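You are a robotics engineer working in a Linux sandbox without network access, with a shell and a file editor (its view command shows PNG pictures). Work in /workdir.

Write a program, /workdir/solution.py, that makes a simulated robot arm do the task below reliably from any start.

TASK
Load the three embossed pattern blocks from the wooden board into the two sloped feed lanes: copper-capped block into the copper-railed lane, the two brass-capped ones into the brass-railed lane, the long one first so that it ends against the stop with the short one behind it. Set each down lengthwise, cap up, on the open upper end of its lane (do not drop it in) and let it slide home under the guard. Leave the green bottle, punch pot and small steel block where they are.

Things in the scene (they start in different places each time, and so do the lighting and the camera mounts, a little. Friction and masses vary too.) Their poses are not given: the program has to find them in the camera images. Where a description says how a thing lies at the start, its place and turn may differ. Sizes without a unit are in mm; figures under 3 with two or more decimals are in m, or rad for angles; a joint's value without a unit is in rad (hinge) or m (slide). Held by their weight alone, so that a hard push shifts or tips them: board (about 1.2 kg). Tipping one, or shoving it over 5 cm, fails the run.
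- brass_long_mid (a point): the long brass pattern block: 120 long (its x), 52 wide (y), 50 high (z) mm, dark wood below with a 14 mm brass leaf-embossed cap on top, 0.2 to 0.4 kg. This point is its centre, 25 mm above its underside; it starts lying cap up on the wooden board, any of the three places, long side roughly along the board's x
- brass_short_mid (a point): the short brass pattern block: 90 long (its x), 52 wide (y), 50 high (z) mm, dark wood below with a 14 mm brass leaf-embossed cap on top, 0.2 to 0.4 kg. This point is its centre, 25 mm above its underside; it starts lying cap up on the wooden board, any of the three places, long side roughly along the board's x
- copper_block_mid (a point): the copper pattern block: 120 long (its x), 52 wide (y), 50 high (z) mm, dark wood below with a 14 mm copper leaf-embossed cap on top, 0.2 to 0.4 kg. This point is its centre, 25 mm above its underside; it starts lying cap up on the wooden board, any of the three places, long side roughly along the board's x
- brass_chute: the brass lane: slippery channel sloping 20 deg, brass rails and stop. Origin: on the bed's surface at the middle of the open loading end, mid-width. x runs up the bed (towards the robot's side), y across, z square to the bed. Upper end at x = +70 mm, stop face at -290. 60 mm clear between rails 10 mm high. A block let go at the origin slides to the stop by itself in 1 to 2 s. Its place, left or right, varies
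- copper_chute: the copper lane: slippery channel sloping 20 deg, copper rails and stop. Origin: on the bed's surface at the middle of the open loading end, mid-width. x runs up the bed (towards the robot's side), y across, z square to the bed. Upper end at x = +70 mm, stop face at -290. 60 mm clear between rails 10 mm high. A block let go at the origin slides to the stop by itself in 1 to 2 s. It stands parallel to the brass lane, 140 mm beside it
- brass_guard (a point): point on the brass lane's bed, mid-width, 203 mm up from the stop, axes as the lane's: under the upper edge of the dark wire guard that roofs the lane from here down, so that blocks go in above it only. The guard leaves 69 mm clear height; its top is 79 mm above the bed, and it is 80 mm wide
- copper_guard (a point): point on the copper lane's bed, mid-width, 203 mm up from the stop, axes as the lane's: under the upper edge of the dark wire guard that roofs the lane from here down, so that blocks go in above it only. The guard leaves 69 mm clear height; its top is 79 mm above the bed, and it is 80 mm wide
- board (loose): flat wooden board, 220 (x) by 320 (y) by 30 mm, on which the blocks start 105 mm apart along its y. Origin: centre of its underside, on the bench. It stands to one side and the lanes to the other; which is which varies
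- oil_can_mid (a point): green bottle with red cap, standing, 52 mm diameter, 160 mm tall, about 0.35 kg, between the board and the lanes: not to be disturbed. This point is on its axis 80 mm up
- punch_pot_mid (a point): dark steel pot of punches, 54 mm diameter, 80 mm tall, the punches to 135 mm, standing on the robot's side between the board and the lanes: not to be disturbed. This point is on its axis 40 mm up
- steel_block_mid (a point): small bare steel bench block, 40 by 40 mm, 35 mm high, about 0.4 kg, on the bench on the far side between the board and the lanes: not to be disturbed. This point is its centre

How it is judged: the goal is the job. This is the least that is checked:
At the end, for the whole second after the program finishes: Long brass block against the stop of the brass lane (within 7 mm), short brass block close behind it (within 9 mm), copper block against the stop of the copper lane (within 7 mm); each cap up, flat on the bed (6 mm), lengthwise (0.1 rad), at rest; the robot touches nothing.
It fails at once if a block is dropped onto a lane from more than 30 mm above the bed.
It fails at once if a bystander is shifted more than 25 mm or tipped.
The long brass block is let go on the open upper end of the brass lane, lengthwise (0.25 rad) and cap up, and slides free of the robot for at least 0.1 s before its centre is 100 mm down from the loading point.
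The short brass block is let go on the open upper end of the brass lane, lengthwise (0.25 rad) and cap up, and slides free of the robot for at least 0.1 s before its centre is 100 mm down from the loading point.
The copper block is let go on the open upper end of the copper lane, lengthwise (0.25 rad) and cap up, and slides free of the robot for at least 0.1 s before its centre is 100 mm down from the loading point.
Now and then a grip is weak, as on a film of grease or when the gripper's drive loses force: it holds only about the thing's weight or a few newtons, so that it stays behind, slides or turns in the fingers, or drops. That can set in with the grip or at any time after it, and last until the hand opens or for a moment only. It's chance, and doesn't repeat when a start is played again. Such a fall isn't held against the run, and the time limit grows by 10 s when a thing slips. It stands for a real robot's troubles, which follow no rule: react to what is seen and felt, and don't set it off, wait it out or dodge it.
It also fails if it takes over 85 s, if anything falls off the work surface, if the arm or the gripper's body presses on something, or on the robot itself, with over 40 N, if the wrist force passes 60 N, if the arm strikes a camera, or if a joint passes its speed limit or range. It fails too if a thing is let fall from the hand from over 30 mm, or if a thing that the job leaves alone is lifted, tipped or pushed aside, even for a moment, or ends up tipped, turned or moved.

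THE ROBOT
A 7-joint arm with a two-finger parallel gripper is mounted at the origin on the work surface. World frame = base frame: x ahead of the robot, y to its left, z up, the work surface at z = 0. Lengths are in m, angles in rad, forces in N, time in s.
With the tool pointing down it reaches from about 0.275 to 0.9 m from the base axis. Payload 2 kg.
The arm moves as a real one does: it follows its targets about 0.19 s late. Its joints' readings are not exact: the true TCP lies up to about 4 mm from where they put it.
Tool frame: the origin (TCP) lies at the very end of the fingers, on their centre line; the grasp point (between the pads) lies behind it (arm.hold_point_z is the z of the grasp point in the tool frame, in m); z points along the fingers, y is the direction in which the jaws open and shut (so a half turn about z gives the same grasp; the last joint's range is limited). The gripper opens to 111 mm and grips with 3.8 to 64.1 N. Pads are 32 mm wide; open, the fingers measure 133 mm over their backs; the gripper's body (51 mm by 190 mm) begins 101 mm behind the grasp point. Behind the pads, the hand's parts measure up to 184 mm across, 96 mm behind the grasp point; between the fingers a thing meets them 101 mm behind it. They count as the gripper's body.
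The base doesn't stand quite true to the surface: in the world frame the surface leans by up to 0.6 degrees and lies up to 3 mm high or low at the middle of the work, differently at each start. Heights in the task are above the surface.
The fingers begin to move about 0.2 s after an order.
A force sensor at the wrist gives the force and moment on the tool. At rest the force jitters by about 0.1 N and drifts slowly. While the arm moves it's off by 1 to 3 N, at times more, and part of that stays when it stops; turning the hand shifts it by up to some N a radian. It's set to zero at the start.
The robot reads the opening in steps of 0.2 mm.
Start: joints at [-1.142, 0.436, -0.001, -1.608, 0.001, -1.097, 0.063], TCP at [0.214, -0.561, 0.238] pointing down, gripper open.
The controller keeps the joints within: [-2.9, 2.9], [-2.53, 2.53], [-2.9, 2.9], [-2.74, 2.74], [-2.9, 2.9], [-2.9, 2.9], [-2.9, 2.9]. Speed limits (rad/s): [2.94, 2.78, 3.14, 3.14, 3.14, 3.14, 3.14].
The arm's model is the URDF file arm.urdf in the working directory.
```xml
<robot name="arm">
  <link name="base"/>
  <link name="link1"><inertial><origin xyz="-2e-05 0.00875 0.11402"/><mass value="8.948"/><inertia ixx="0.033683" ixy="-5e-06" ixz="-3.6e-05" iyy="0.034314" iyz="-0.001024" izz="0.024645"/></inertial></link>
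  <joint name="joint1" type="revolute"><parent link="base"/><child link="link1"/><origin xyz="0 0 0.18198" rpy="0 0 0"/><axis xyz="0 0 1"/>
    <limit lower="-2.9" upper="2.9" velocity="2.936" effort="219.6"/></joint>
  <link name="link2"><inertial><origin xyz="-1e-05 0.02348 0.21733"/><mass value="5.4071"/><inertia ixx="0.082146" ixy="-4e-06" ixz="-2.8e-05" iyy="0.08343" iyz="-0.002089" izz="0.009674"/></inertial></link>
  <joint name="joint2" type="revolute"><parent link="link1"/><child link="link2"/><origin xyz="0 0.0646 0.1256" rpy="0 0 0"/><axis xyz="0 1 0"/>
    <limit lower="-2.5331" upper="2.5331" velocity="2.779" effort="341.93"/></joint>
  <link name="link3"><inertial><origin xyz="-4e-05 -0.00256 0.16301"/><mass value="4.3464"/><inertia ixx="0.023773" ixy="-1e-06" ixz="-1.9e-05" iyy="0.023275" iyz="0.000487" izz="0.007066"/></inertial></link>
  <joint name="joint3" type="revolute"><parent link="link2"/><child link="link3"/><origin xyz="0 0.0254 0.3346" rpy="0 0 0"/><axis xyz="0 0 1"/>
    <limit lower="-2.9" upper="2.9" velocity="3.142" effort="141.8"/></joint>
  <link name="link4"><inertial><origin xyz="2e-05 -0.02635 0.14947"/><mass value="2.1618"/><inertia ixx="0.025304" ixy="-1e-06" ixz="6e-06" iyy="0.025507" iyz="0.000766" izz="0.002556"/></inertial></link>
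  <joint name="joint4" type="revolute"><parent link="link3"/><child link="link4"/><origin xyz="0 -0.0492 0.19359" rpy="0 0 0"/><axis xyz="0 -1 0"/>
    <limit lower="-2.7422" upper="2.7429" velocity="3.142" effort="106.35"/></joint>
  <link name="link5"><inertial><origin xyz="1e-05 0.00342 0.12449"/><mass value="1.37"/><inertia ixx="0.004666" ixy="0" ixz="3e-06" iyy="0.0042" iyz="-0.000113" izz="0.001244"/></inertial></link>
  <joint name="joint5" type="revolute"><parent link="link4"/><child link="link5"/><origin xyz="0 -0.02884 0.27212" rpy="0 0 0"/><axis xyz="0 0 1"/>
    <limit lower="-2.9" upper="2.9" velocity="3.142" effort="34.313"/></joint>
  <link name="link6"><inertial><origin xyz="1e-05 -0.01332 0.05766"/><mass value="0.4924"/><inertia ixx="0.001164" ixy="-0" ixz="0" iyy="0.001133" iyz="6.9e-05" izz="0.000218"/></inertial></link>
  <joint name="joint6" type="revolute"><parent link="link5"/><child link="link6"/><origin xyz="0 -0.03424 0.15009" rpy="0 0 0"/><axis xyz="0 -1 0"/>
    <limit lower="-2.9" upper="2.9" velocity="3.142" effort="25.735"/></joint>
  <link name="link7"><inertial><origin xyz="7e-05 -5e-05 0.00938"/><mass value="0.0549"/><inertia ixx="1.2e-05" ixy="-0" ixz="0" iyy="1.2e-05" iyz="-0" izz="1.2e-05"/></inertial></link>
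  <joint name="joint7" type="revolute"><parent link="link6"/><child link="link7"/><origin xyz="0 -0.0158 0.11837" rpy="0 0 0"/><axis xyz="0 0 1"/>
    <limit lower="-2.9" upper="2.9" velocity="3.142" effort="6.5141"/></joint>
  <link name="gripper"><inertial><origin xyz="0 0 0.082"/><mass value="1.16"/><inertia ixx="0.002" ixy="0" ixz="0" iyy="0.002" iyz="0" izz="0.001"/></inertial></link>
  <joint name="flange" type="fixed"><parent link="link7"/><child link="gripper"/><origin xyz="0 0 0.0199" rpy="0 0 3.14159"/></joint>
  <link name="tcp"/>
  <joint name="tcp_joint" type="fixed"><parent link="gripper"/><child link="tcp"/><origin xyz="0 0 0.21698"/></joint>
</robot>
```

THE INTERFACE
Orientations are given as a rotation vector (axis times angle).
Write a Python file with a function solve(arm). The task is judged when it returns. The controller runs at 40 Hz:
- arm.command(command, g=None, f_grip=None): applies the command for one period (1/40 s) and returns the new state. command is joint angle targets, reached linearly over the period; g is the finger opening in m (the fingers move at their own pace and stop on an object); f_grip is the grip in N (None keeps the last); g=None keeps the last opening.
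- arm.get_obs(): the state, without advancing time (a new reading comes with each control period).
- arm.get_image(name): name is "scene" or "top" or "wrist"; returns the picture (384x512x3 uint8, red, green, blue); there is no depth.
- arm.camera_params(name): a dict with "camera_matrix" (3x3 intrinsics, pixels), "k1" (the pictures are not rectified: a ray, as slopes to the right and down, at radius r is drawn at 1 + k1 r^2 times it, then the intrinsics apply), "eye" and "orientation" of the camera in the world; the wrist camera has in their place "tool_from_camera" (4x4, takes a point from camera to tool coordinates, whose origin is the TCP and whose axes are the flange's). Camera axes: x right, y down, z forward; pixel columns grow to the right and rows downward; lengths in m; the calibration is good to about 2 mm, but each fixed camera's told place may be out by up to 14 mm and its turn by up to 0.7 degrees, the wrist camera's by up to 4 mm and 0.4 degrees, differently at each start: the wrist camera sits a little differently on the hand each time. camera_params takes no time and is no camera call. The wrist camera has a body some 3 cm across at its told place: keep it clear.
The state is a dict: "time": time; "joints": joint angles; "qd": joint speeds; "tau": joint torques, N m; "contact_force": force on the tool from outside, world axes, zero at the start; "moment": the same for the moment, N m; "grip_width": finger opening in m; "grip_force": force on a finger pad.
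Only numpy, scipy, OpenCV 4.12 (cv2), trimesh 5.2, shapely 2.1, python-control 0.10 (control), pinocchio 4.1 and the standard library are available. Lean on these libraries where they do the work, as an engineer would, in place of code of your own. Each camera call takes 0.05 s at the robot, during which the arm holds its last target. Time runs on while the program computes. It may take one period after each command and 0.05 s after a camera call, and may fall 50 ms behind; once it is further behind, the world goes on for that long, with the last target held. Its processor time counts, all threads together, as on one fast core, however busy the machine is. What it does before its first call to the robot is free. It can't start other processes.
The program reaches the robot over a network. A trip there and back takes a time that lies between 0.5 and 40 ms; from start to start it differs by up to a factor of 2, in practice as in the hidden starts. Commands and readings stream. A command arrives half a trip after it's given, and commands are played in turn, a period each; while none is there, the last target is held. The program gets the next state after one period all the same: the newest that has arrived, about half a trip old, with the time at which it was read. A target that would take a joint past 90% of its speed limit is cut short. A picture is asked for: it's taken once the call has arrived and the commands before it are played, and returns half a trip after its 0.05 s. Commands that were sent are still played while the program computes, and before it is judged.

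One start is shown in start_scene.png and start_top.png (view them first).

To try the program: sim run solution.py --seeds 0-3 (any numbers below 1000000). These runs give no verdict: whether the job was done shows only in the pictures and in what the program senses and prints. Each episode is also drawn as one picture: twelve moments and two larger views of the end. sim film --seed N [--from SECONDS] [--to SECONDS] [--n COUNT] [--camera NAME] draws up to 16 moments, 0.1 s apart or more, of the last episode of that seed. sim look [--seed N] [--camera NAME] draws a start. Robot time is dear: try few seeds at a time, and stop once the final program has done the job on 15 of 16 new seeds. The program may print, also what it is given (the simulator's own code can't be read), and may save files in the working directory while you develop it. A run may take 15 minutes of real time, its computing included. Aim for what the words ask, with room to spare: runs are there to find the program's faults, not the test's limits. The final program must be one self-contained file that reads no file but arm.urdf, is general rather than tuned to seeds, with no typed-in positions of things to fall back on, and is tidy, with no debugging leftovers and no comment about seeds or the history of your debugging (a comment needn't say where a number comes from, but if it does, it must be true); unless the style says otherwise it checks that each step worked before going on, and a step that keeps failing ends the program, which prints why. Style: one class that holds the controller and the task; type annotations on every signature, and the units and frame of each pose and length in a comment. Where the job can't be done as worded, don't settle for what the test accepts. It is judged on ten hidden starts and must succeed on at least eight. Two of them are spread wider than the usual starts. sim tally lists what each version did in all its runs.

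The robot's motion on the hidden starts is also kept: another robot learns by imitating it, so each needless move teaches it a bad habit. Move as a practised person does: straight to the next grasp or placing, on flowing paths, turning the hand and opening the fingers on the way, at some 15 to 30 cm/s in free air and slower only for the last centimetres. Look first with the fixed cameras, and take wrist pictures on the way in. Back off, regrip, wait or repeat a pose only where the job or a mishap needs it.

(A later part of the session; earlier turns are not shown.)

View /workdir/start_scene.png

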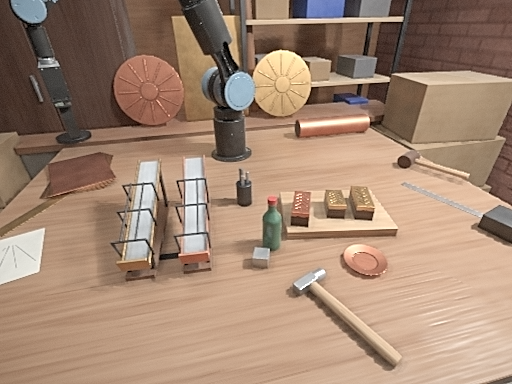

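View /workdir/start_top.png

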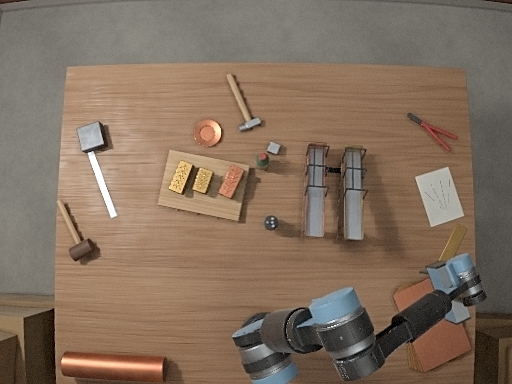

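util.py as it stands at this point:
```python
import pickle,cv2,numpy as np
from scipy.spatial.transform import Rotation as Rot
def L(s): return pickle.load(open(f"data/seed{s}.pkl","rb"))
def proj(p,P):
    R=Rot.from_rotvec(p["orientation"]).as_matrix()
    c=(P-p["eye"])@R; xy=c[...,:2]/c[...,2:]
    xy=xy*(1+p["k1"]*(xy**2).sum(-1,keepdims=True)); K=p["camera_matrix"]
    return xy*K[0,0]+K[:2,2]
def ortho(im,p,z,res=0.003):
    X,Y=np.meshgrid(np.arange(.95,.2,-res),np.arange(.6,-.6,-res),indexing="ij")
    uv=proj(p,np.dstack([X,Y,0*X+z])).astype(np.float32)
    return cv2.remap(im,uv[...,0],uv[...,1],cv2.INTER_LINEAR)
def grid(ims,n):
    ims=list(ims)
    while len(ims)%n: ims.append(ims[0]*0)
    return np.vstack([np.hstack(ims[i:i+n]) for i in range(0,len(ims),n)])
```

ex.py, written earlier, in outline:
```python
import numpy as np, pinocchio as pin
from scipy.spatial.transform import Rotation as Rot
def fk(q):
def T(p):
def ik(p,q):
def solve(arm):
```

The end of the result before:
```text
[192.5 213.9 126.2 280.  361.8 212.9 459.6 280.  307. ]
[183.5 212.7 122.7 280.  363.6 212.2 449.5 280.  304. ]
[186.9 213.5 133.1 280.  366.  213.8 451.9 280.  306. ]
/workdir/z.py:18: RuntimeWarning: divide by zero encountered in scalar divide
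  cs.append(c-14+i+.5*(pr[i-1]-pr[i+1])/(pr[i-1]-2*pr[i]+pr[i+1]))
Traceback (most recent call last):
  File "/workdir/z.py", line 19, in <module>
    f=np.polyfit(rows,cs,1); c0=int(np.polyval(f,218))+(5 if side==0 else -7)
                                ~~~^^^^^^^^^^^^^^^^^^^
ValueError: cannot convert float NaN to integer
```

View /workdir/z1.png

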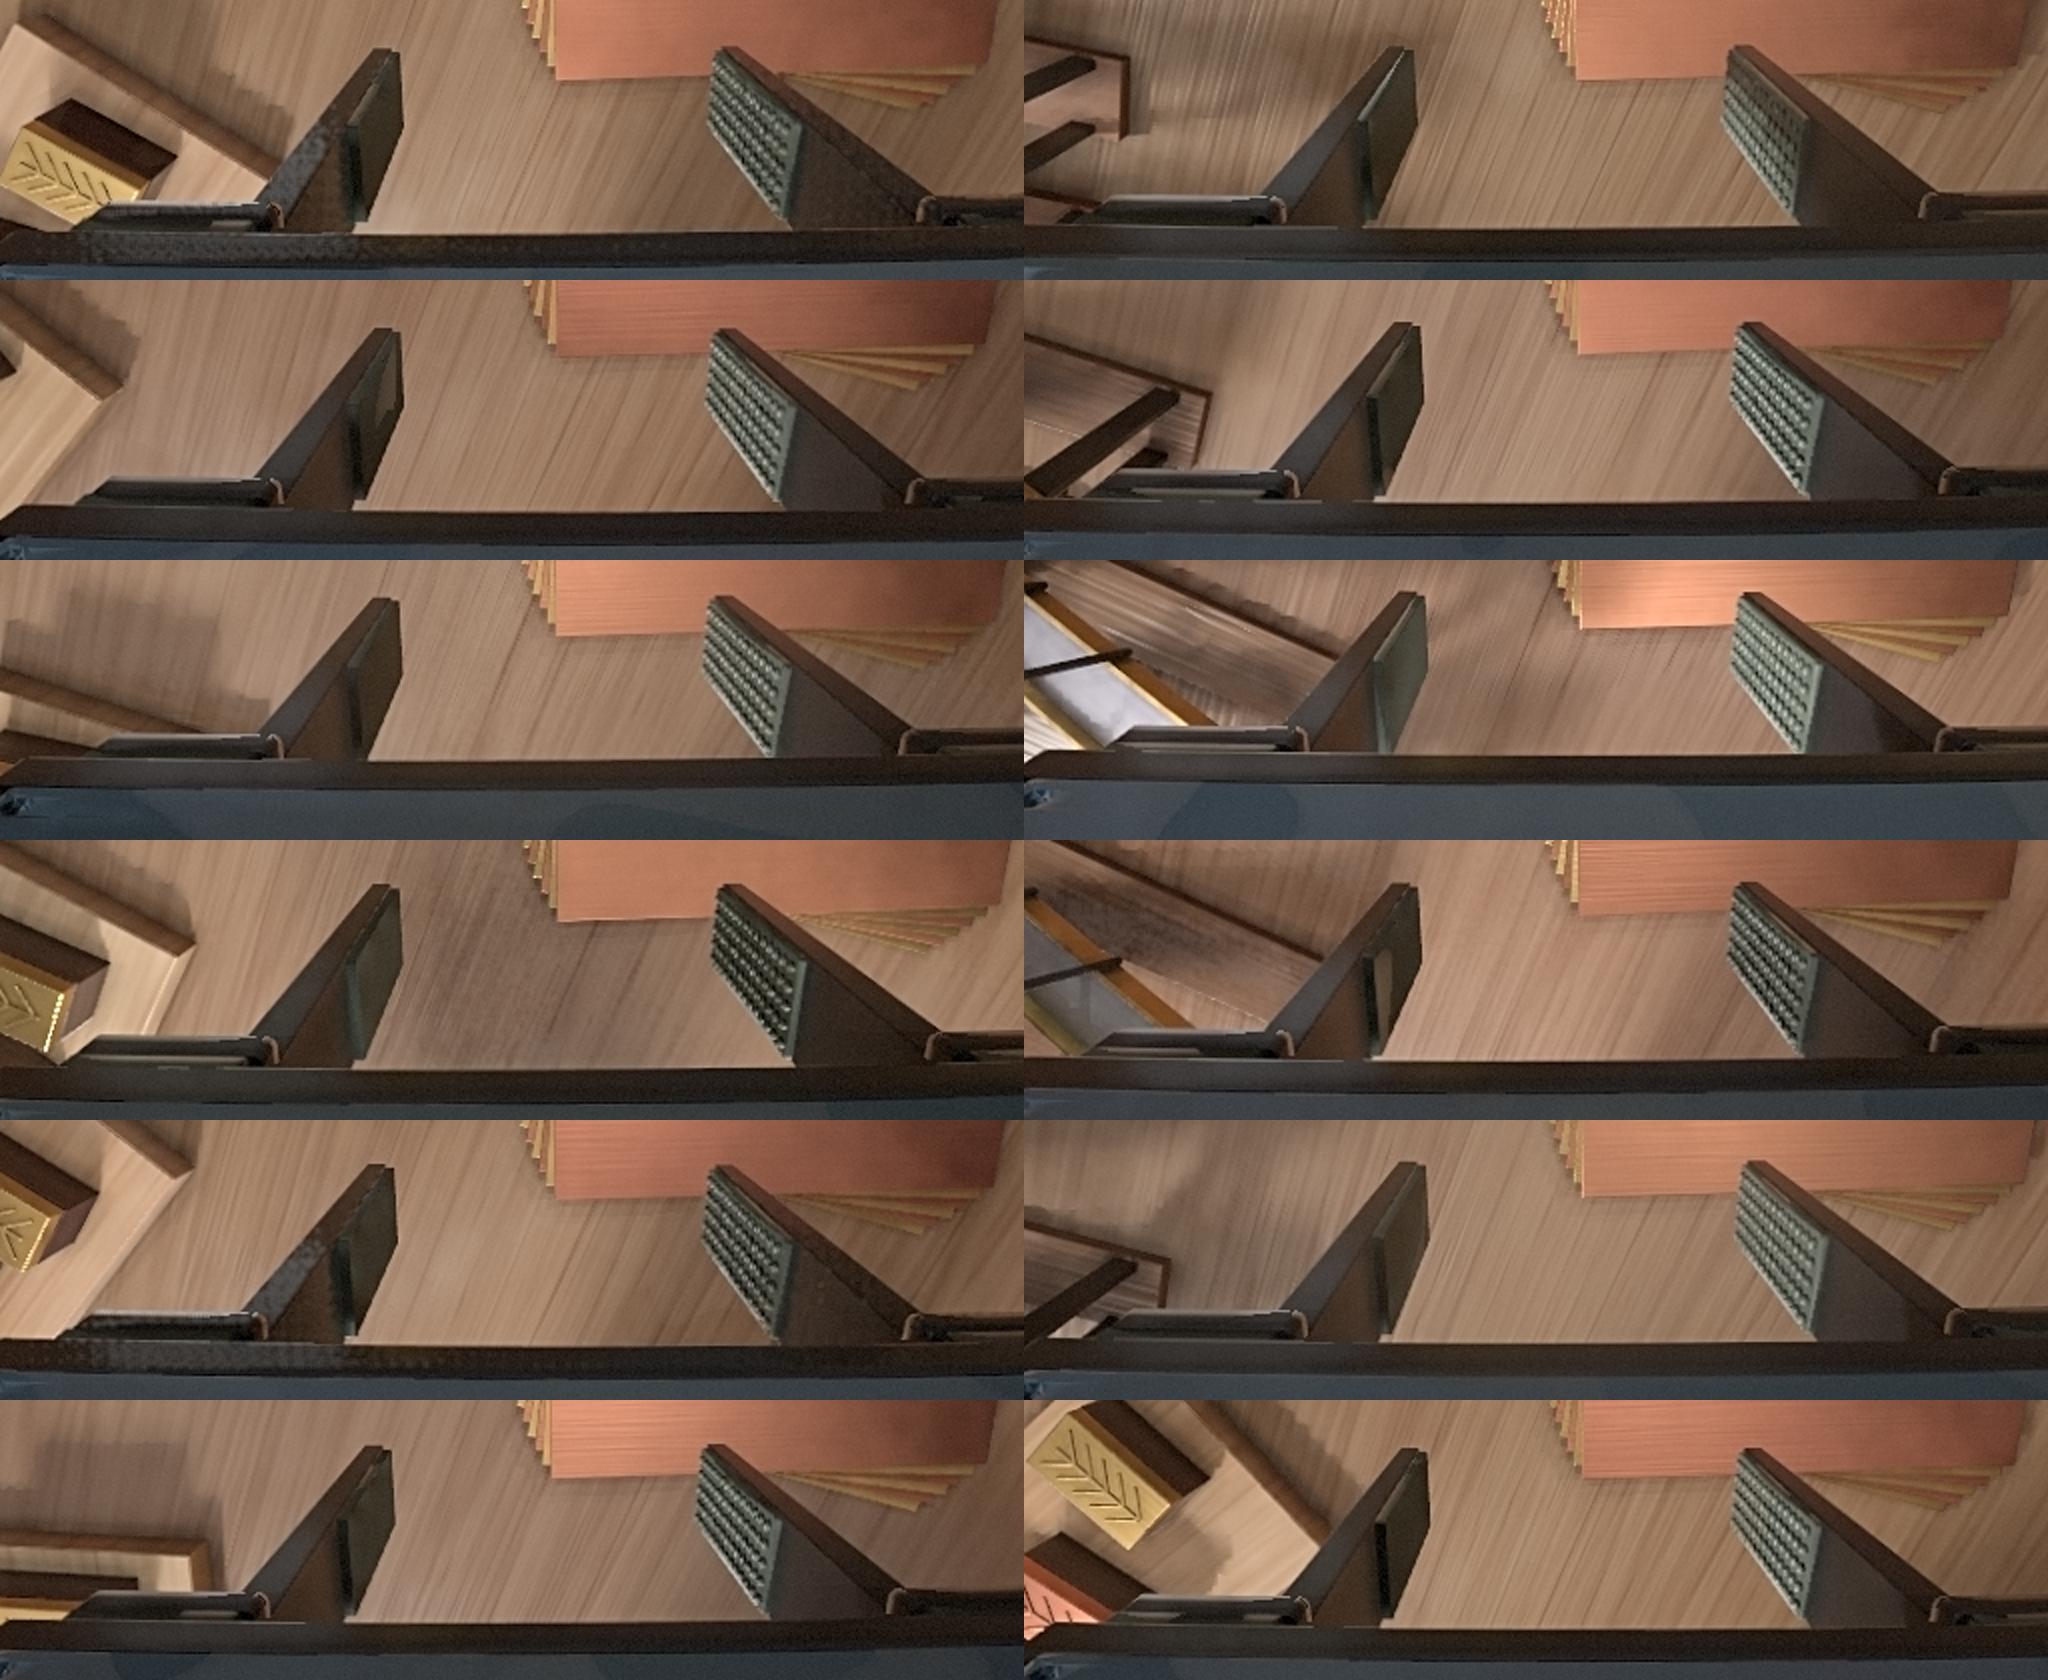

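```bash
cd /workdir; cat > vis.py <<'E'
from __future__ import annotations
from types import SimpleNamespace
from typing import Any, Callable, Sequence
import cv2
import numpy as np
import pinocchio as pin
from scipy.optimize import least_squares
Array = np.ndarray
View = SimpleNamespace

def frame(pose):
    matrix = np.eye(4)
    matrix[:3, :3] = pin.rpy.rpyToMatrix(pose[5], pose[4], pose[3])
    matrix[:3, 3] = pose[:3]
    return matrix
def pose_of(matrix):
    return np.r_[matrix[:3, 3], pin.rpy.matrixToRpy(matrix[:3, :3])[::-1]]
def apply(matrix, points):
    return points @ matrix[:3, :3].T + matrix[:3, 3]
def pixels(view, points):
    slopes = points[..., :2] / np.maximum(points[..., 2:], 0.01)
    radius2 = np.minimum((slopes ** 2).sum(-1, keepdims=True), 1.5)
    return slopes * (1 + view.k1 * radius2) * view.matrix[0, 0] + view.matrix[:2, 2]
def sample(image, where):
    return cv2.remap(image, where.astype(np.float32), None, cv2.INTER_LINEAR)
def edge(start, end, inward, count, blur=0.0):
    points = np.linspace(start, end, count)
    along = (points[-1] - points[0]) / np.linalg.norm(points[-1] - points[0])
    return np.hstack([points, np.tile([*along, *inward, blur], (count, 1))])
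def fit_edges(view, edges, place, guess, spread, contrast, reaches, floor, dbg=None):
    points = edges[:, :3]
    step = np.zeros(len(guess))
    agreement = 0.0
    for reach in reaches:
        to_camera = place(guess + step * spread)
        at = pixels(view, apply(to_camera, points))
        along = pixels(view, apply(to_camera, points + 1e-3 * edges[:, 3:6])) - at
        inward = pixels(view, apply(to_camera, points + 1e-3 * edges[:, 6:9])) - at
        along /= np.linalg.norm(along, axis=1, keepdims=True)
        normal = along[:, ::-1] * [1, -1]
        normal *= np.sign((normal * inward).sum(1, keepdims=True))
        offsets = np.arange(-reach - 2, reach + 3)
        scan = at[:, None] + offsets[:, None] * normal[:, None]
        seen = sample(view.clear, scan).min(1) > 0.99
        colours = sum(sample(view.image, scan + side * along[:, None]) for side in (-1, 0, 1)) / 3
        strength = contrast((colours[:, 2:] - colours[:, :-2]) / 2)
        nearness = 1 - 0.4 * (offsets[2:-2] / reach) ** 2
        peak = (strength[:, 1:-1] * nearness).argmax(1) + 1
        before, top, after = (strength[np.arange(len(peak)), peak + k] for k in (-1, 0, 1))
        use = seen & (top > floor) & (top >= before) & (top >= after)
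        if use.sum() < 12:
            return guess, 0.0
        shift = offsets[peak + 1] + 0.5 * (after - before) / np.maximum(2 * top - before - after, 1e-6)
        found = (at + shift[:, None] * normal)[use]
        noise = max(0.6, reach / 5) + edges[use, 9]
        def misfit(trial):
            drawn = pixels(view, apply(place(guess + trial * spread), points[use]))
            return ((drawn - found) * normal[use]).sum(1) / noise
        def residuals(trial):
            miss = misfit(trial)
            return np.r_[np.sign(miss) * np.sqrt(np.log1p(miss ** 2)), trial]
        step = least_squares(residuals, step, method="lm", xtol=1e-2, ftol=1e-2, diff_step=None, x_scale=1.0).x
        agreement = (np.abs(misfit(step)) < 2).sum() / seen.sum()
    if dbg is not None: dbg.update(found=found,res=misfit(step)*noise,use=use,normal=normal[use],at=pixels(view,apply(place(guess+step*spread),points))[seen])
    return guess + step * spread, agreement
def mkview(im,p,pose=None):
    if pose is None:
        if "eye" in p:
            pose=np.eye(4); pose[:3,:3]=pin.exp3(p["orientation"]); pose[:3,3]=p["eye"]
        else: pose=p["tool_from_camera"]
    return View(image=im.astype(np.float32),matrix=p["camera_matrix"],k1=p["k1"],pose=pose,clear=np.ones(im.shape[:2],np.float32))
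def draw(im,dbgs,k=3):
    o=cv2.resize(im,None,fx=k,fy=k,interpolation=cv2.INTER_CUBIC)
    for d in dbgs:
        if "at" not in d: continue
        for p in d["at"]: cv2.circle(o,tuple(((p+.5)*k-.5).round().astype(int)),1,(0,255,255),-1)
        for p in d["found"]: cv2.circle(o,tuple(((p+.5)*k-.5).round().astype(int)),1,(255,0,255),-1)
    return o
E
cat > hand.py <<'E'
from vis import *; from util import *
import time
def hand_edges(w,m):
    xf,t0,t1,zt,xp,yp,zp,xb=m; h=w/2; E=[]
    for s in(-1,1):
        E+=[edge((xf,s*(h+t0+(t1-t0)*.05),-.004),(xf,s*(h+t1),-.075),(0,-s,0),16),
            edge((xf,s*(h+.004),zt),(xf,s*(h+.007),zt),(0,0,-1),4),
            edge((.012,s*(h+yp),zp),(-.012,s*(h+yp),zp),(0,s,0),8),
            edge((xp,s*(h+yp),-.004),(xp,s*(h+yp),-.03),(0,s,0),8)]
    E.append(edge((xb,-.03,-.1125),(xb,.03,-.1125),(1,0,0),12)*[1,1,1,1,1,1,-1,1,1,1])
    return np.vstack(E)
if __name__=="__main__":
  m=np.array([.016,.009,.009,0,-.016,0,-.001,.0255]); sp=np.array([.002]*3+[.004]*3)
  m0=m.copy()
  for it in range(3):
    D=[];P=[];V=[];O=[]
    for s in range(12):
        d=L(s); v=mkview(d["wrist"],d["wrist_p"]); dbg={}; t=time.time()
        p,a=fit_edges(v,hand_edges(.111,m),lambda e:np.linalg.inv(v.pose@frame(e)),np.zeros(6),sp,lambda g:-g[...,0],(12,5,2),4,dbg)
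        if it==2:print(s,(p*1000).round(1),round(a,2),round(dbg["res"].std(),2),round(time.time()-t,3))
        D.append(dbg);P.append(p);V.append(v);O.append(draw(d["wrist"],[dbg],2)[380:660])
    def res(x):
        e=hand_edges(.111,x[:8]); r=[(x[:8]-m0)/.01]
        for i in range(12):
            p=x[8+6*i:14+6*i]; 
            r+=[((pixels(V[i],apply(np.linalg.inv(V[i].pose@frame(p)),e[D[i]["use"],:3]))-D[i]["found"])*D[i]["normal"]).sum(1)/.5,p/sp]
        return np.concatenate(r)
    x=least_squares(res,np.r_[m,np.ravel(P)],loss="soft_l1",x_scale=.001).x; m=x[:8]; print((m*1000).round(2))
  cv2.imwrite("z1.png",grid(O[:6],2)[...,::-1])
E
python3 hand.py
```

View /workdir/z1.png

```text
[ 43.12 -21.2  -19.27 -91.7   24.25 -24.68 -91.08  21.63]
Traceback (most recent call last):
  File "/workdir/hand.py", line 28, in <module>
    x=least_squares(res,np.r_[m,np.ravel(P)],loss="soft_l1",x_scale=.001).x; m=x[:8]; print((m*1000).round(2))
      ~~~~~~~~~~~~~^^^^^^^^^^^^^^^^^^^^^^^^^^^^^^^^^^^^^^^^^^^^^^^^^^^^^^
  File "/workdir/hand.py", line 26, in res
    r+=[((pixels(V[i],apply(np.linalg.inv(V[i].pose@frame(p)),e[D[i]["use"],:3]))-D[i]["found"])*D[i]["normal"]).sum(1)/.5,p/sp]
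                                                                ~~~~^^^^^^^
KeyError: 'use'
```

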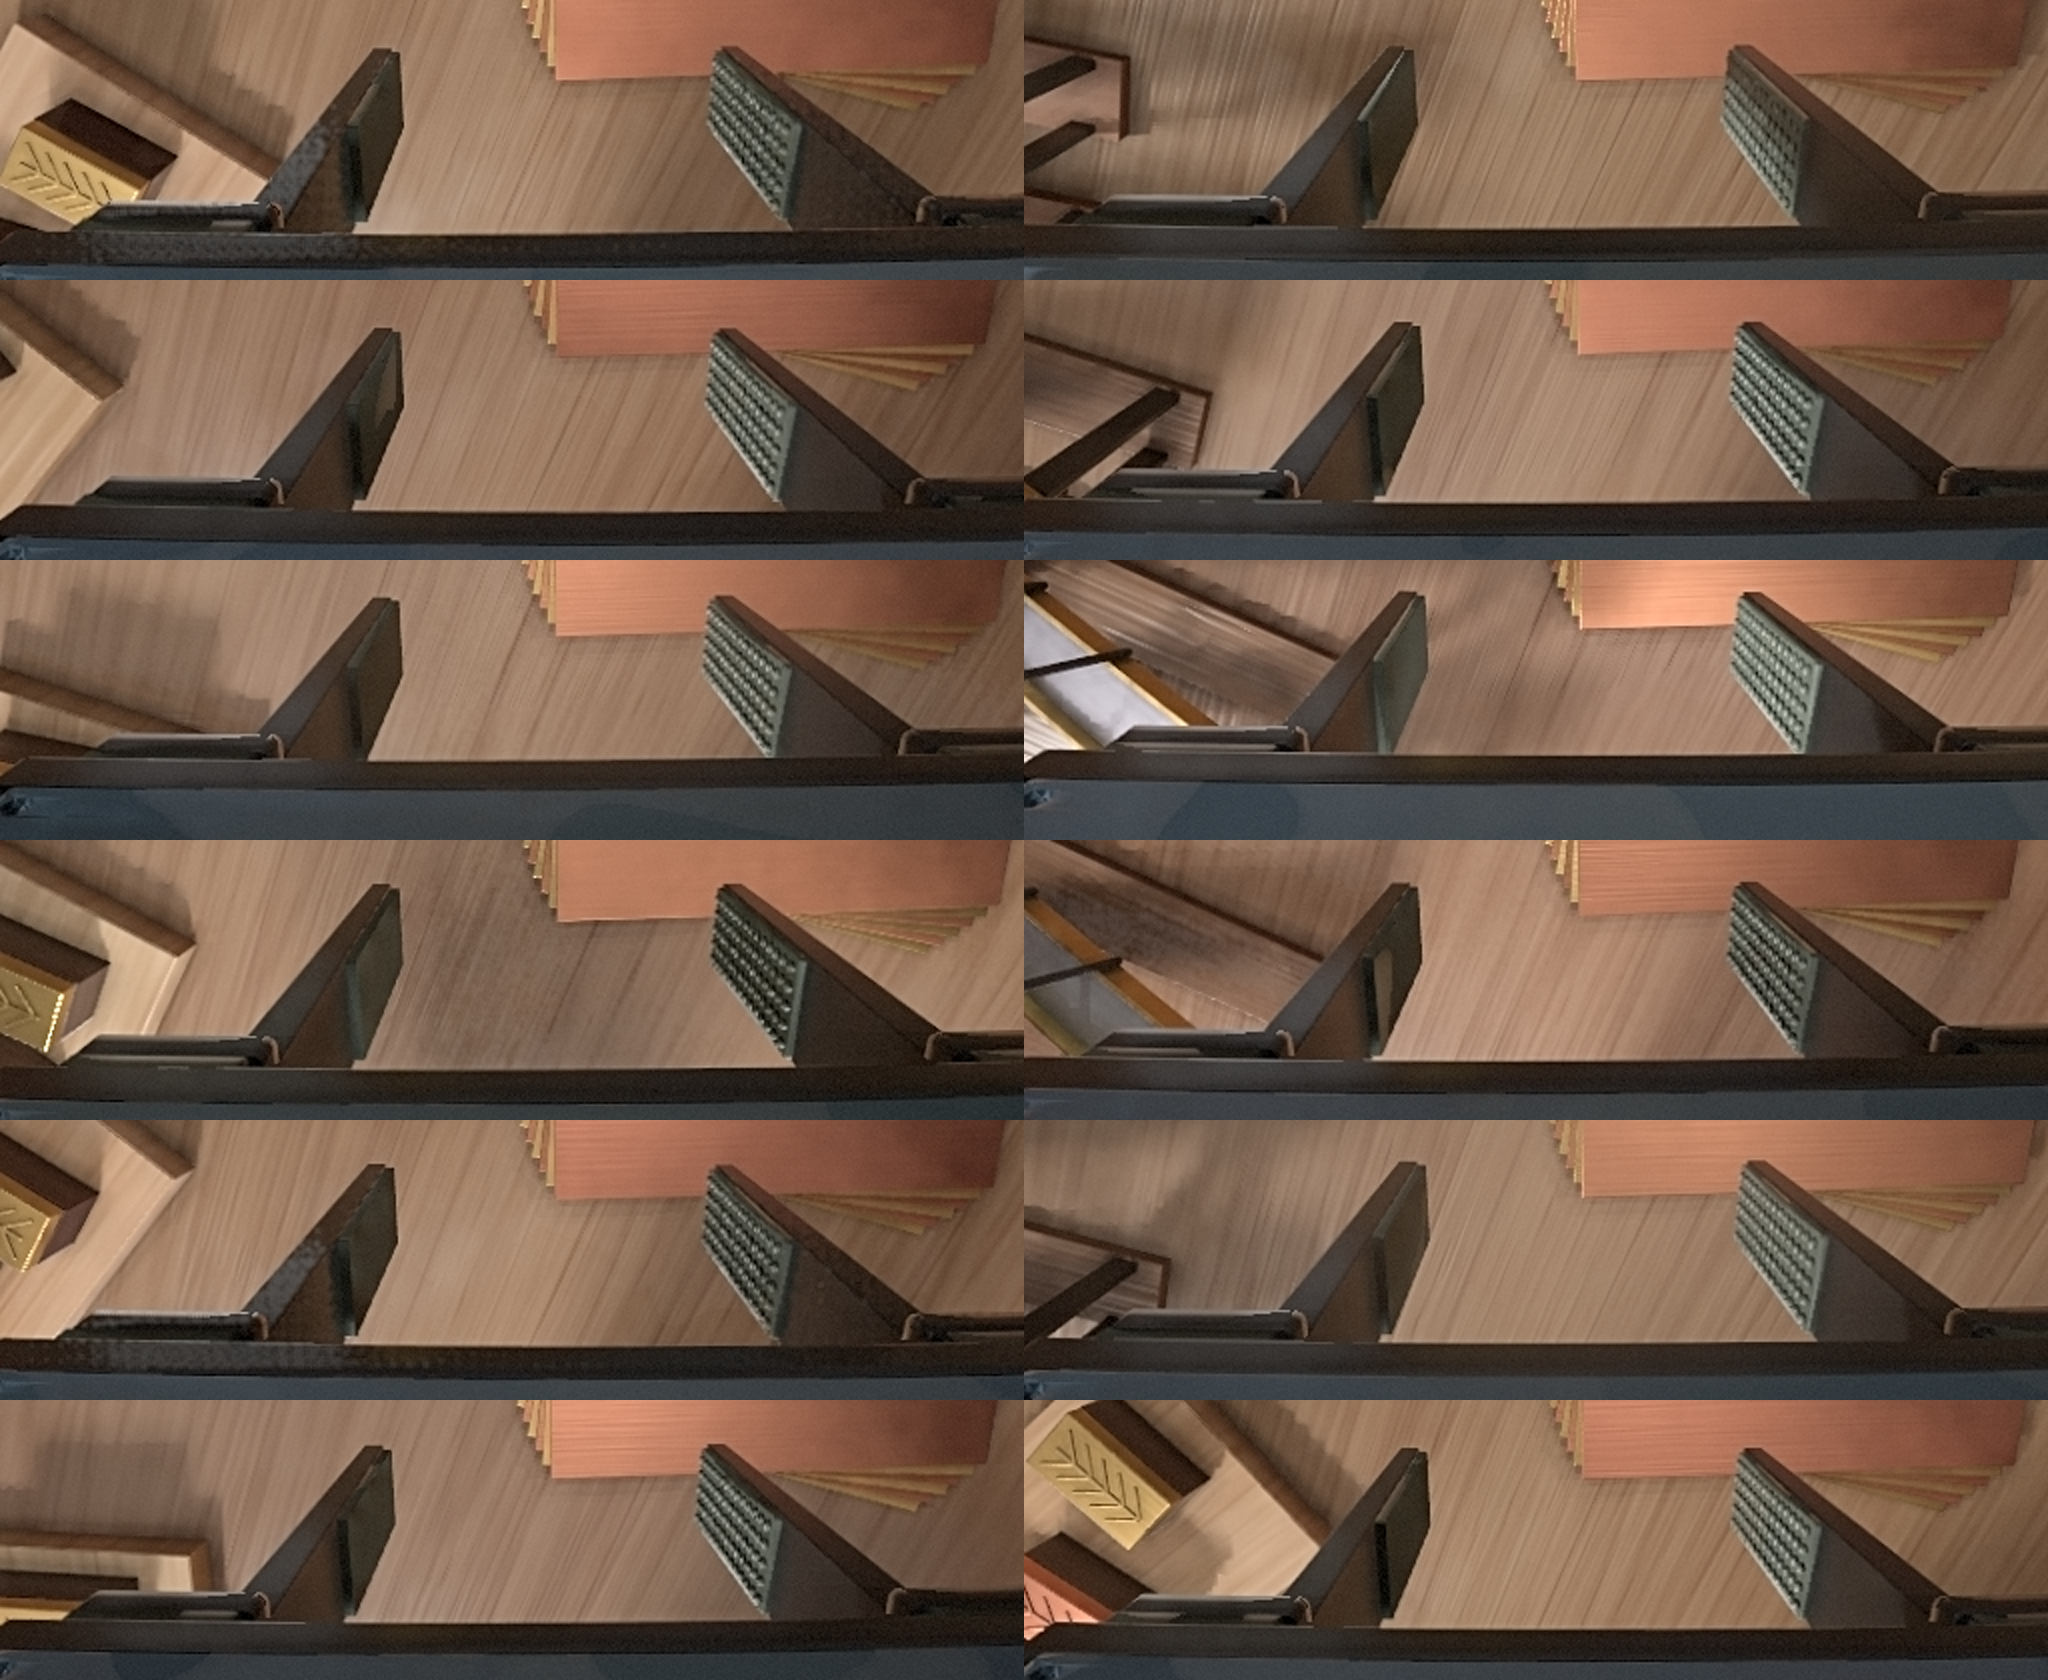

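```bash
cd /workdir; sed -i 's|r=\[(x\[:8\]-m0)/.01\]|r=[(x[:8]-m0)/[.002,.003,.003,.0002,.002,.0003,.001,.002]]|; s|loss="soft_l1",||; s|r+=\[((pixels|r+=[np.arctan(((pixels|; s|.sum(1)/.5,p/sp\]|.sum(1)/1),p/sp]|' hand.py; python3 hand.py
```

View /workdir/z1.png

```text
[ 1.492e+01  9.590e+00  1.139e+01  2.000e-02 -1.520e+01  1.700e-01
 -2.380e+00  2.086e+01]
[ 14.81   9.7   11.51   0.09 -14.13  -0.06  -3.08  19.35]
0 [-1.4 -2.2  1.3  4.   0.1 -0.1] 0.82 0.57 0.02
1 [ 2.4 -1.4  0.6  2.9 -0.4  0.8] 0.87 0.68 0.018
2 [-0.5 -2.8 -0.7 -2.3 -3.5 -1.6] 0.87 0.53 0.021
3 [-0.4  0.1  2.2  0.6  0.1  0.5] 0.85 0.62 0.017
4 [-0.3  2.4 -2.8  4.3 -0.3  3.1] 0.87 0.52 0.022
5 [-1.   3.5 -0.9 -1.7 -2.4 -0.2] 0.87 0.63 0.019
6 [-1.5 -0.7  3.3  1.3 -0.3 -0.2] 0.9 0.47 0.025
7 [ 0.7  0.1  1.2  2.4 -0.8  1.7] 0.87 0.59 0.022
8 [ 1.2 -1.   1.  -3.4 -2.7 -0.1] 0.89 0.56 0.026
9 [-1.4 -0.6  1.8  1.2 -3.1 -3.7] 0.87 0.53 0.025
10 [ 2.1 -1.6 -1.8  1.9  0.6 -0.6] 0.87 0.49 0.017
11 [-1.2 -2.6 -1.6 -1.7 -3.9 -0.6] 0.87 0.62 0.024
[ 14.43   9.88  11.78   0.17 -12.48  -0.31  -4.17  19.  ]
```

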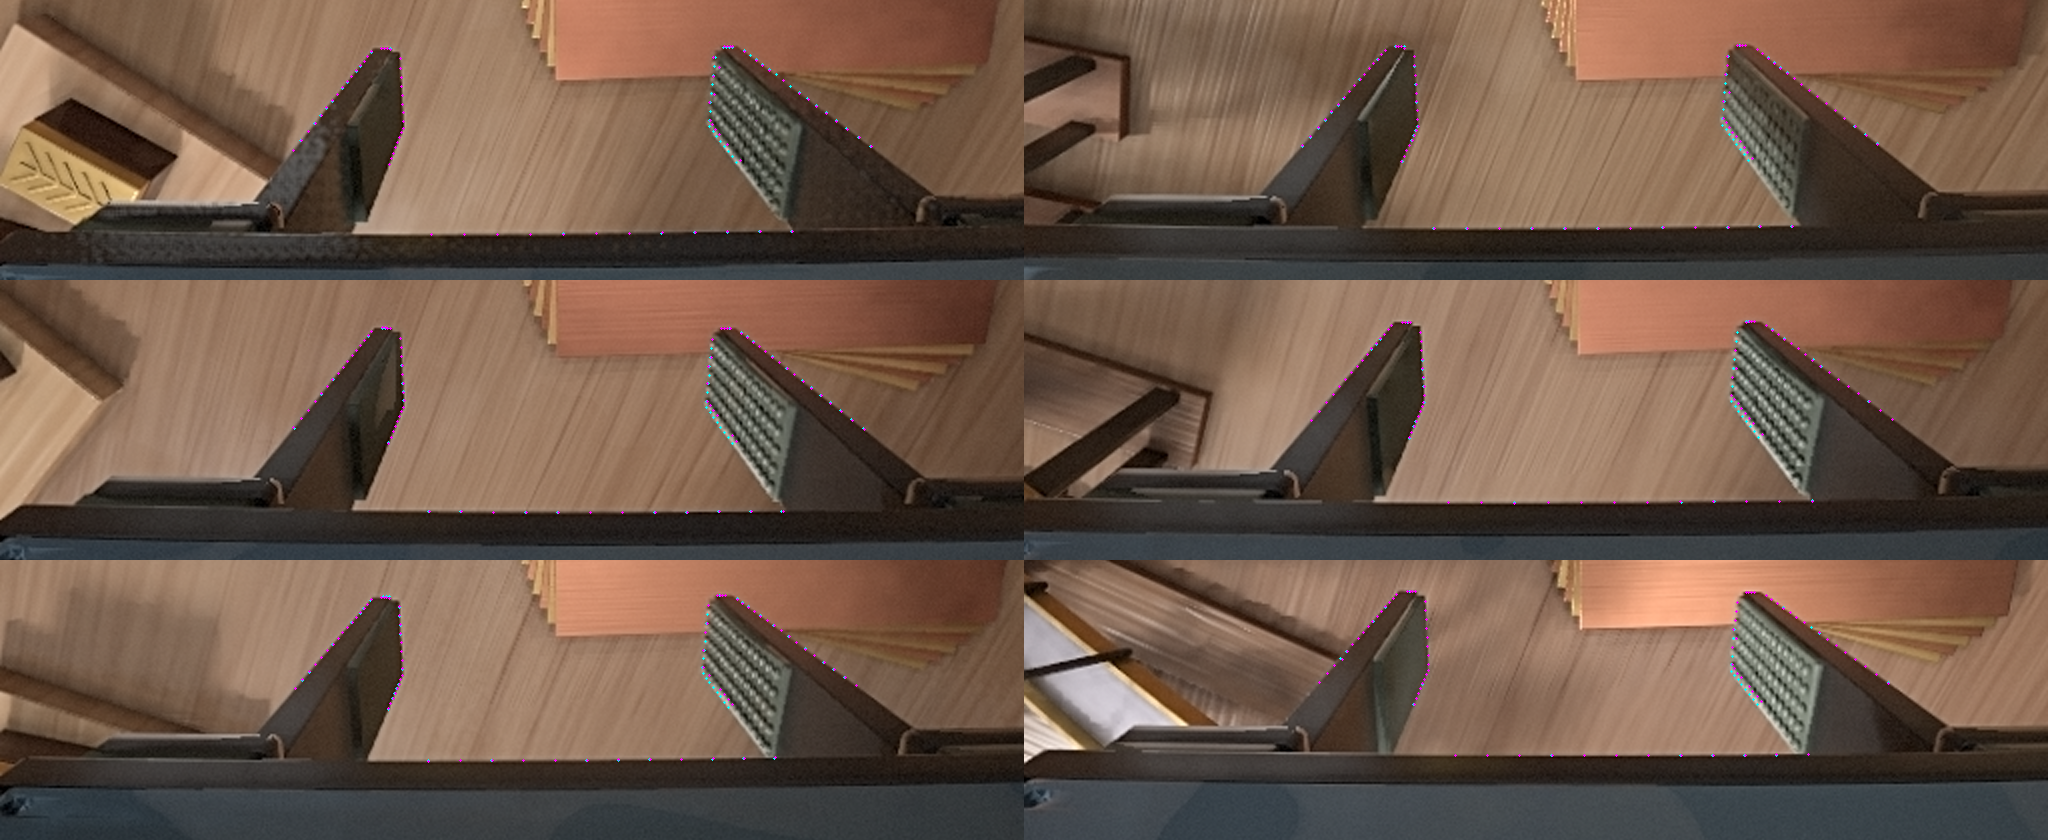

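```bash
cd /workdir; python3 - <<'E'
s=open("hand.py").read()
s=s.replace("""4),
            edge((.012,s*(h+yp),zp),(-.012,s*(h+yp),zp),(0,s,0),8),
            edge((xp,s*(h+yp),-.004),(xp,s*(h+yp),-.03),(0,s,0),8)]""","6)]").replace("(xb,-.03,","(xb,-.033,").replace("(xb,.03,","(xb,.02,").replace("0,-.001,.0255]","0,-.001,.02]").replace("-.075),(0,-s,0),16","-.075),(0,-s,0),24")
open("hand.py","w").write(s)
E
python3 hand.py
cat > lane.py <<'E'
from vis import *; from util import *; from hand import hand_edges
from ex import fk
import time
def lane_edges(view,lanes,ends=(.27,.27)):
    eye=apply(np.linalg.inv(frame(lanes)),view.pose[:3,3]); E=[]
    for c,end in zip((-.07,.07),ends):
        for s in(-1,1):
            y=c+s*.03; wall=s*(y-eye[1])*.01/eye[2]*view.matrix[0,0]/eye[2]
            z=.005 if wall>0 else .01
            E.append(edge((-.062,y,z),(end,y,z),(0,-s,0),36,max(wall,0)/2))
        E.append(edge((-.07,c-.018,0),(-.07,c+.018,0),(1,0,0),8))
    return np.vstack(E)
def mask(view,T,w):
    inv=np.linalg.inv(T)
    for s in(-1,1):
        P=np.array([(x,s*(w/2+y),z) for x in(-.018,.018) for y in(-.002,.013) for z in(.002,-.11)])
        cv2.fillConvexPoly(view.clear,cv2.convexHull(pixels(view,apply(inv,P)).astype(np.int32)),0)
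    view.clear[282:]=0
cool=lambda g:g[...,2]-g[...,0]
if __name__=="__main__":
    r=pickle.load(open("data/run2.pkl","rb")); p=r["cams"]["wrist"]; v=mkview(r["ims"][2][1],p)
    m=np.array([.0146,.0097,.0115,0,0,0,0,.019])
    e,a=fit_edges(v,hand_edges(.111,m),lambda e:np.linalg.inv(v.pose@frame(e)),np.zeros(6),np.array([.002]*3+[.004]*3),lambda g:-g[...,0],(12,5,2),4)
    T=v.pose@frame(e); print(e*1000)
    st=sorted([l[3] for l in r["log"]]+[i[4] for i in r["ims"]],key=lambda o:o["time"]); t=np.array([o["time"] for o in st]); Q=np.array([o["joints"] for o in st])
    lanes=np.array([.47,.24,.14,-.19,.349,0]); O=[]
    for i in [10,10,10,11,12,15,6,7,8,9,13,14]:
        n,im,k,o0,o1=r["ims"][i]
        for dt in ([0] if i in(10,11,12,15) else [-.05,-.025,0]):
            q=np.array([np.interp(o1["time"]+dt,t,Q[:,j]) for j in range(7)])
            v=mkview(im,p,fk(q)@T); mask(v,T,o1["grip_width"]); inv=np.linalg.inv(v.pose); dbg={}; t0=time.time()
            l,a=fit_edges(v,lane_edges(v,lanes),lambda x:inv@frame(x),lanes,np.array([.02,.02,.02,.05,.005,.005]),cool,(20,8,3),3,dbg)
            print(i,dt,round(o1["time"]-o0["time"],3),(l*1000).round(1),round(a,2),round(dbg["res"].std(),2),round(time.time()-t0,3))
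            if i==10: lanes=l; lanes[4:]=.349,0
        O.append(draw(im,[dbg],2))
    cv2.imwrite("z1.png",grid([O[k] for k in(2,4,5,7)],2)[...,::-1])
E
python3 lane.py
```

View /workdir/z1.png

```text
[ 1.466e+01  9.560e+00  1.136e+01 -1.000e-02 -1.600e+01  0.000e+00
 -1.000e+00  1.897e+01]
[ 1.463e+01  9.590e+00  1.145e+01 -1.000e-02 -1.600e+01 -0.000e+00
 -1.000e+00  1.898e+01]
0 [-1.6 -2.   1.1  4.6  2.1  0.1] 0.99 0.11 0.022
1 [ 2.3 -1.1  0.5  2.9  0.5  1.4] 1.0 0.13 0.018
2 [-0.7 -2.4 -0.7 -1.6 -1.5 -0.8] 1.0 0.05 0.023
3 [-0.6  0.4  2.1  0.8  1.9  1.1] 1.0 0.07 0.018
4 [-0.3  2.7 -2.9  4.4  0.5  3.6] 0.99 0.11 0.02
5 [-1.2  3.8 -1.1 -0.7  0.   0.2] 1.0 0.18 0.021
6 [-1.7 -0.3  3.4  1.2  1.3  0.8] 1.0 0.1 0.02
7 [0.6 0.5 1.1 2.8 0.7 2.4] 0.99 0.09 0.017
8 [ 1.  -0.6  0.9 -3.  -0.7  0.6] 0.99 0.07 0.018
9 [-1.6 -0.3  1.7  2.2 -1.3 -3.3] 1.0 0.06 0.021
10 [ 2.  -1.3 -2.   3.3  3.  -0.8] 1.0 0.06 0.021
11 [-1.4 -2.3 -1.7 -0.3 -1.5 -0.5] 0.99 0.08 0.023
[ 1.462e+01  9.590e+00  1.145e+01 -1.000e-02 -1.600e+01 -0.000e+00
 -1.000e+00  1.898e+01]
[-0.67542455 -2.47334174 -0.77810293 -1.64993284 -1.49126414 -1.05538543]
10 0 0.067 [ 476.4  235.9  146.9 -148.9  349.1    2.1] 0.83 0.3 0.018
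10 0 0.067 [ 476.1  236.   146.4 -148.   348.8    1.8] 0.84 0.3 0.016
10 0 0.067 [ 476.1  236.   146.4 -148.1  348.6    1.8] 0.84 0.31 0.016
11 0 0.067 [ 476.4  236.1  146.3 -149.5  348.2    3.5] 0.89 0.4 0.015
12 0 0.067 [ 476.5  236.2  146.2 -150.4  348.5    4. ] 0.76 0.48 0.015
15 0 0.067 [ 475.   236.1  146.4 -149.2  348.6    0. ] 0.84 0.51 0.019
6 -0.05 0.067 [ 4.767e+02  2.389e+02  1.468e+02 -1.506e+02  3.476e+02 -3.000e-01] 0.67 0.72 0.018
6 -0.025 0.067 [ 4.776e+02  2.467e+02  1.462e+02 -1.499e+02  3.491e+02 -4.000e-01] 0.8 0.68 0.019
6 0 0.067 [ 478.   254.9  144.1 -148.4  348.3   -0.6] 0.78 0.63 0.019
7 -0.05 0.067 [ 4.755e+02  2.386e+02  1.434e+02 -1.452e+02  3.425e+02  2.000e-01] 0.74 0.64 0.015
7 -0.025 0.067 [ 4.763e+02  2.461e+02  1.425e+02 -1.451e+02  3.428e+02  2.000e-01] 0.7 0.58 0.019
7 0 0.067 [ 4.769e+02  2.534e+02  1.414e+02 -1.427e+02  3.449e+02  2.000e-01] 0.73 0.62 0.019
8 -0.05 0.058 [ 476.8  236.4  145.4 -151.8  349.3    1.5] 0.72 0.31 0.016
8 -0.025 0.058 [ 473.4  242.7  146.  -149.8  351.4    1.8] 0.73 0.31 0.017
8 0 0.058 [ 469.9  248.8  147.  -147.5  353.6    0.5] 0.73 0.35 0.019
9 -0.05 0.067 [ 475.7  236.9  145.6 -149.8  348.8    2.6] 0.92 0.33 0.015
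9 -0.025 0.067 [ 474.   240.1  145.8 -148.4  349.4    2.8] 0.91 0.32 0.018
9 0 0.067 [ 472.3  243.3  146.  -147.5  349.4    2.9] 0.89 0.32 0.019
13 -0.05 0.067 [ 477.1  236.5  147.2 -149.2  347.8    4. ] 0.79 0.44 0.015
13 -0.025 0.067 [ 477.7  239.8  148.5 -149.1  347.9    4. ] 0.81 0.51 0.016
13 0 0.067 [ 478.2  243.2  149.9 -148.9  347.6    3.8] 0.8 0.48 0.02
14 -0.05 0.067 [ 477.2  237.1  148.2 -152.5  348.7   -0.5] 0.85 0.31 0.016
14 -0.025 0.067 [ 478.1  241.5  149.9 -152.4  348.5   -0.6] 0.87 0.31 0.018
14 0 0.067 [ 478.9  246.   151.7 -152.4  348.4   -0.8] 0.86 0.31 0.019
```

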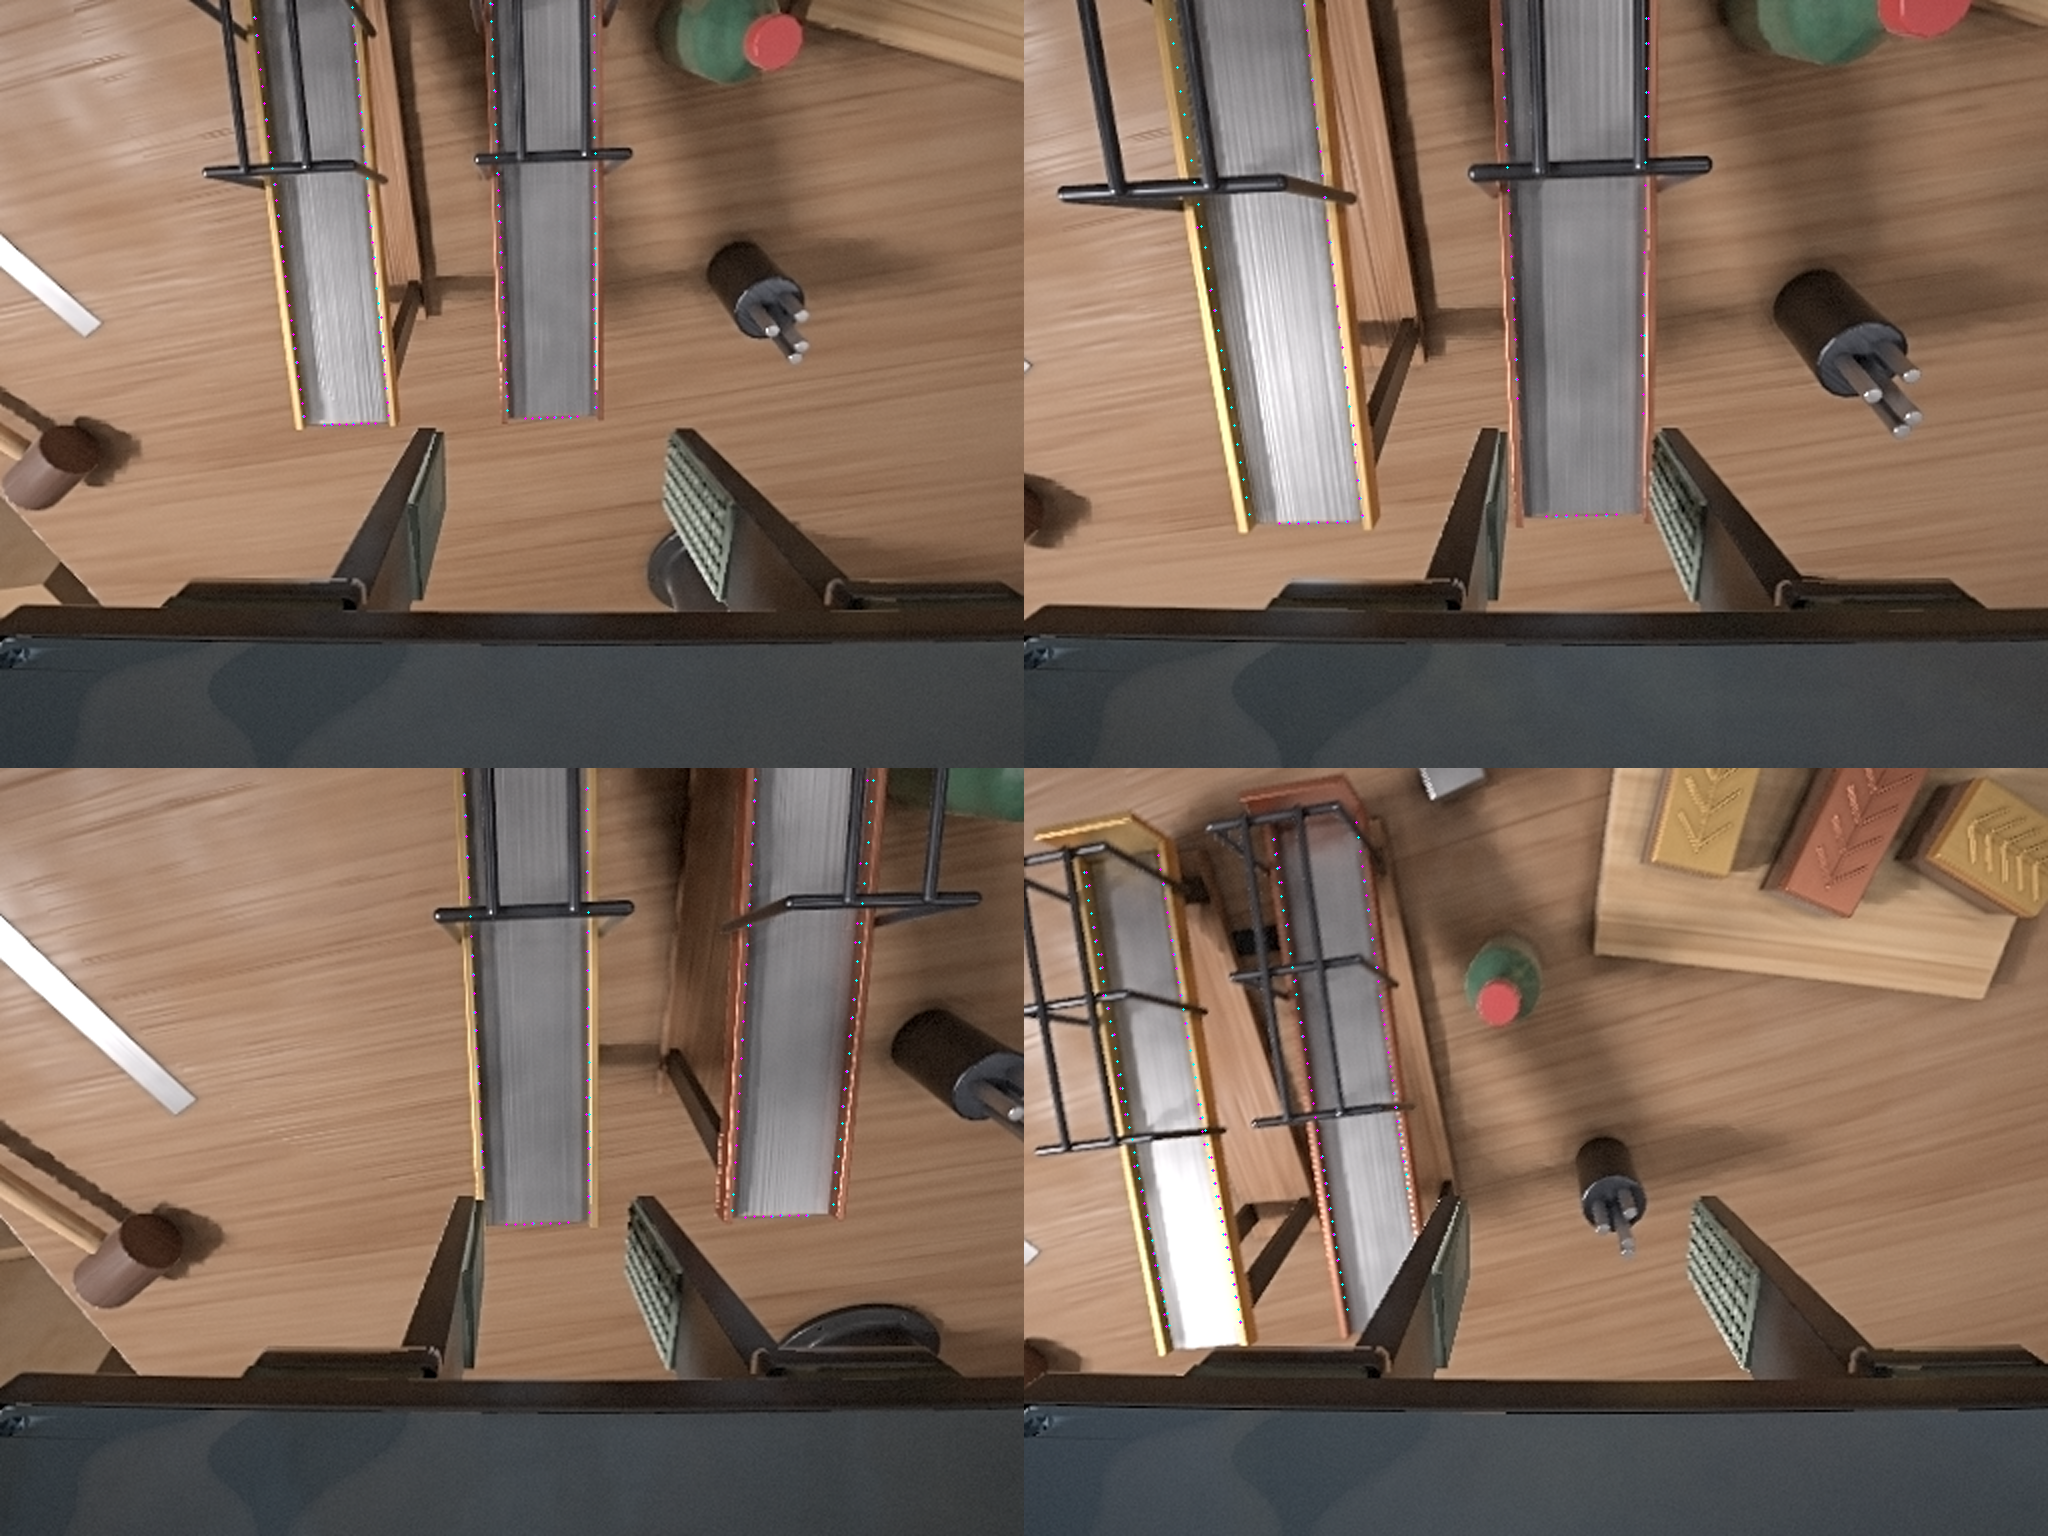

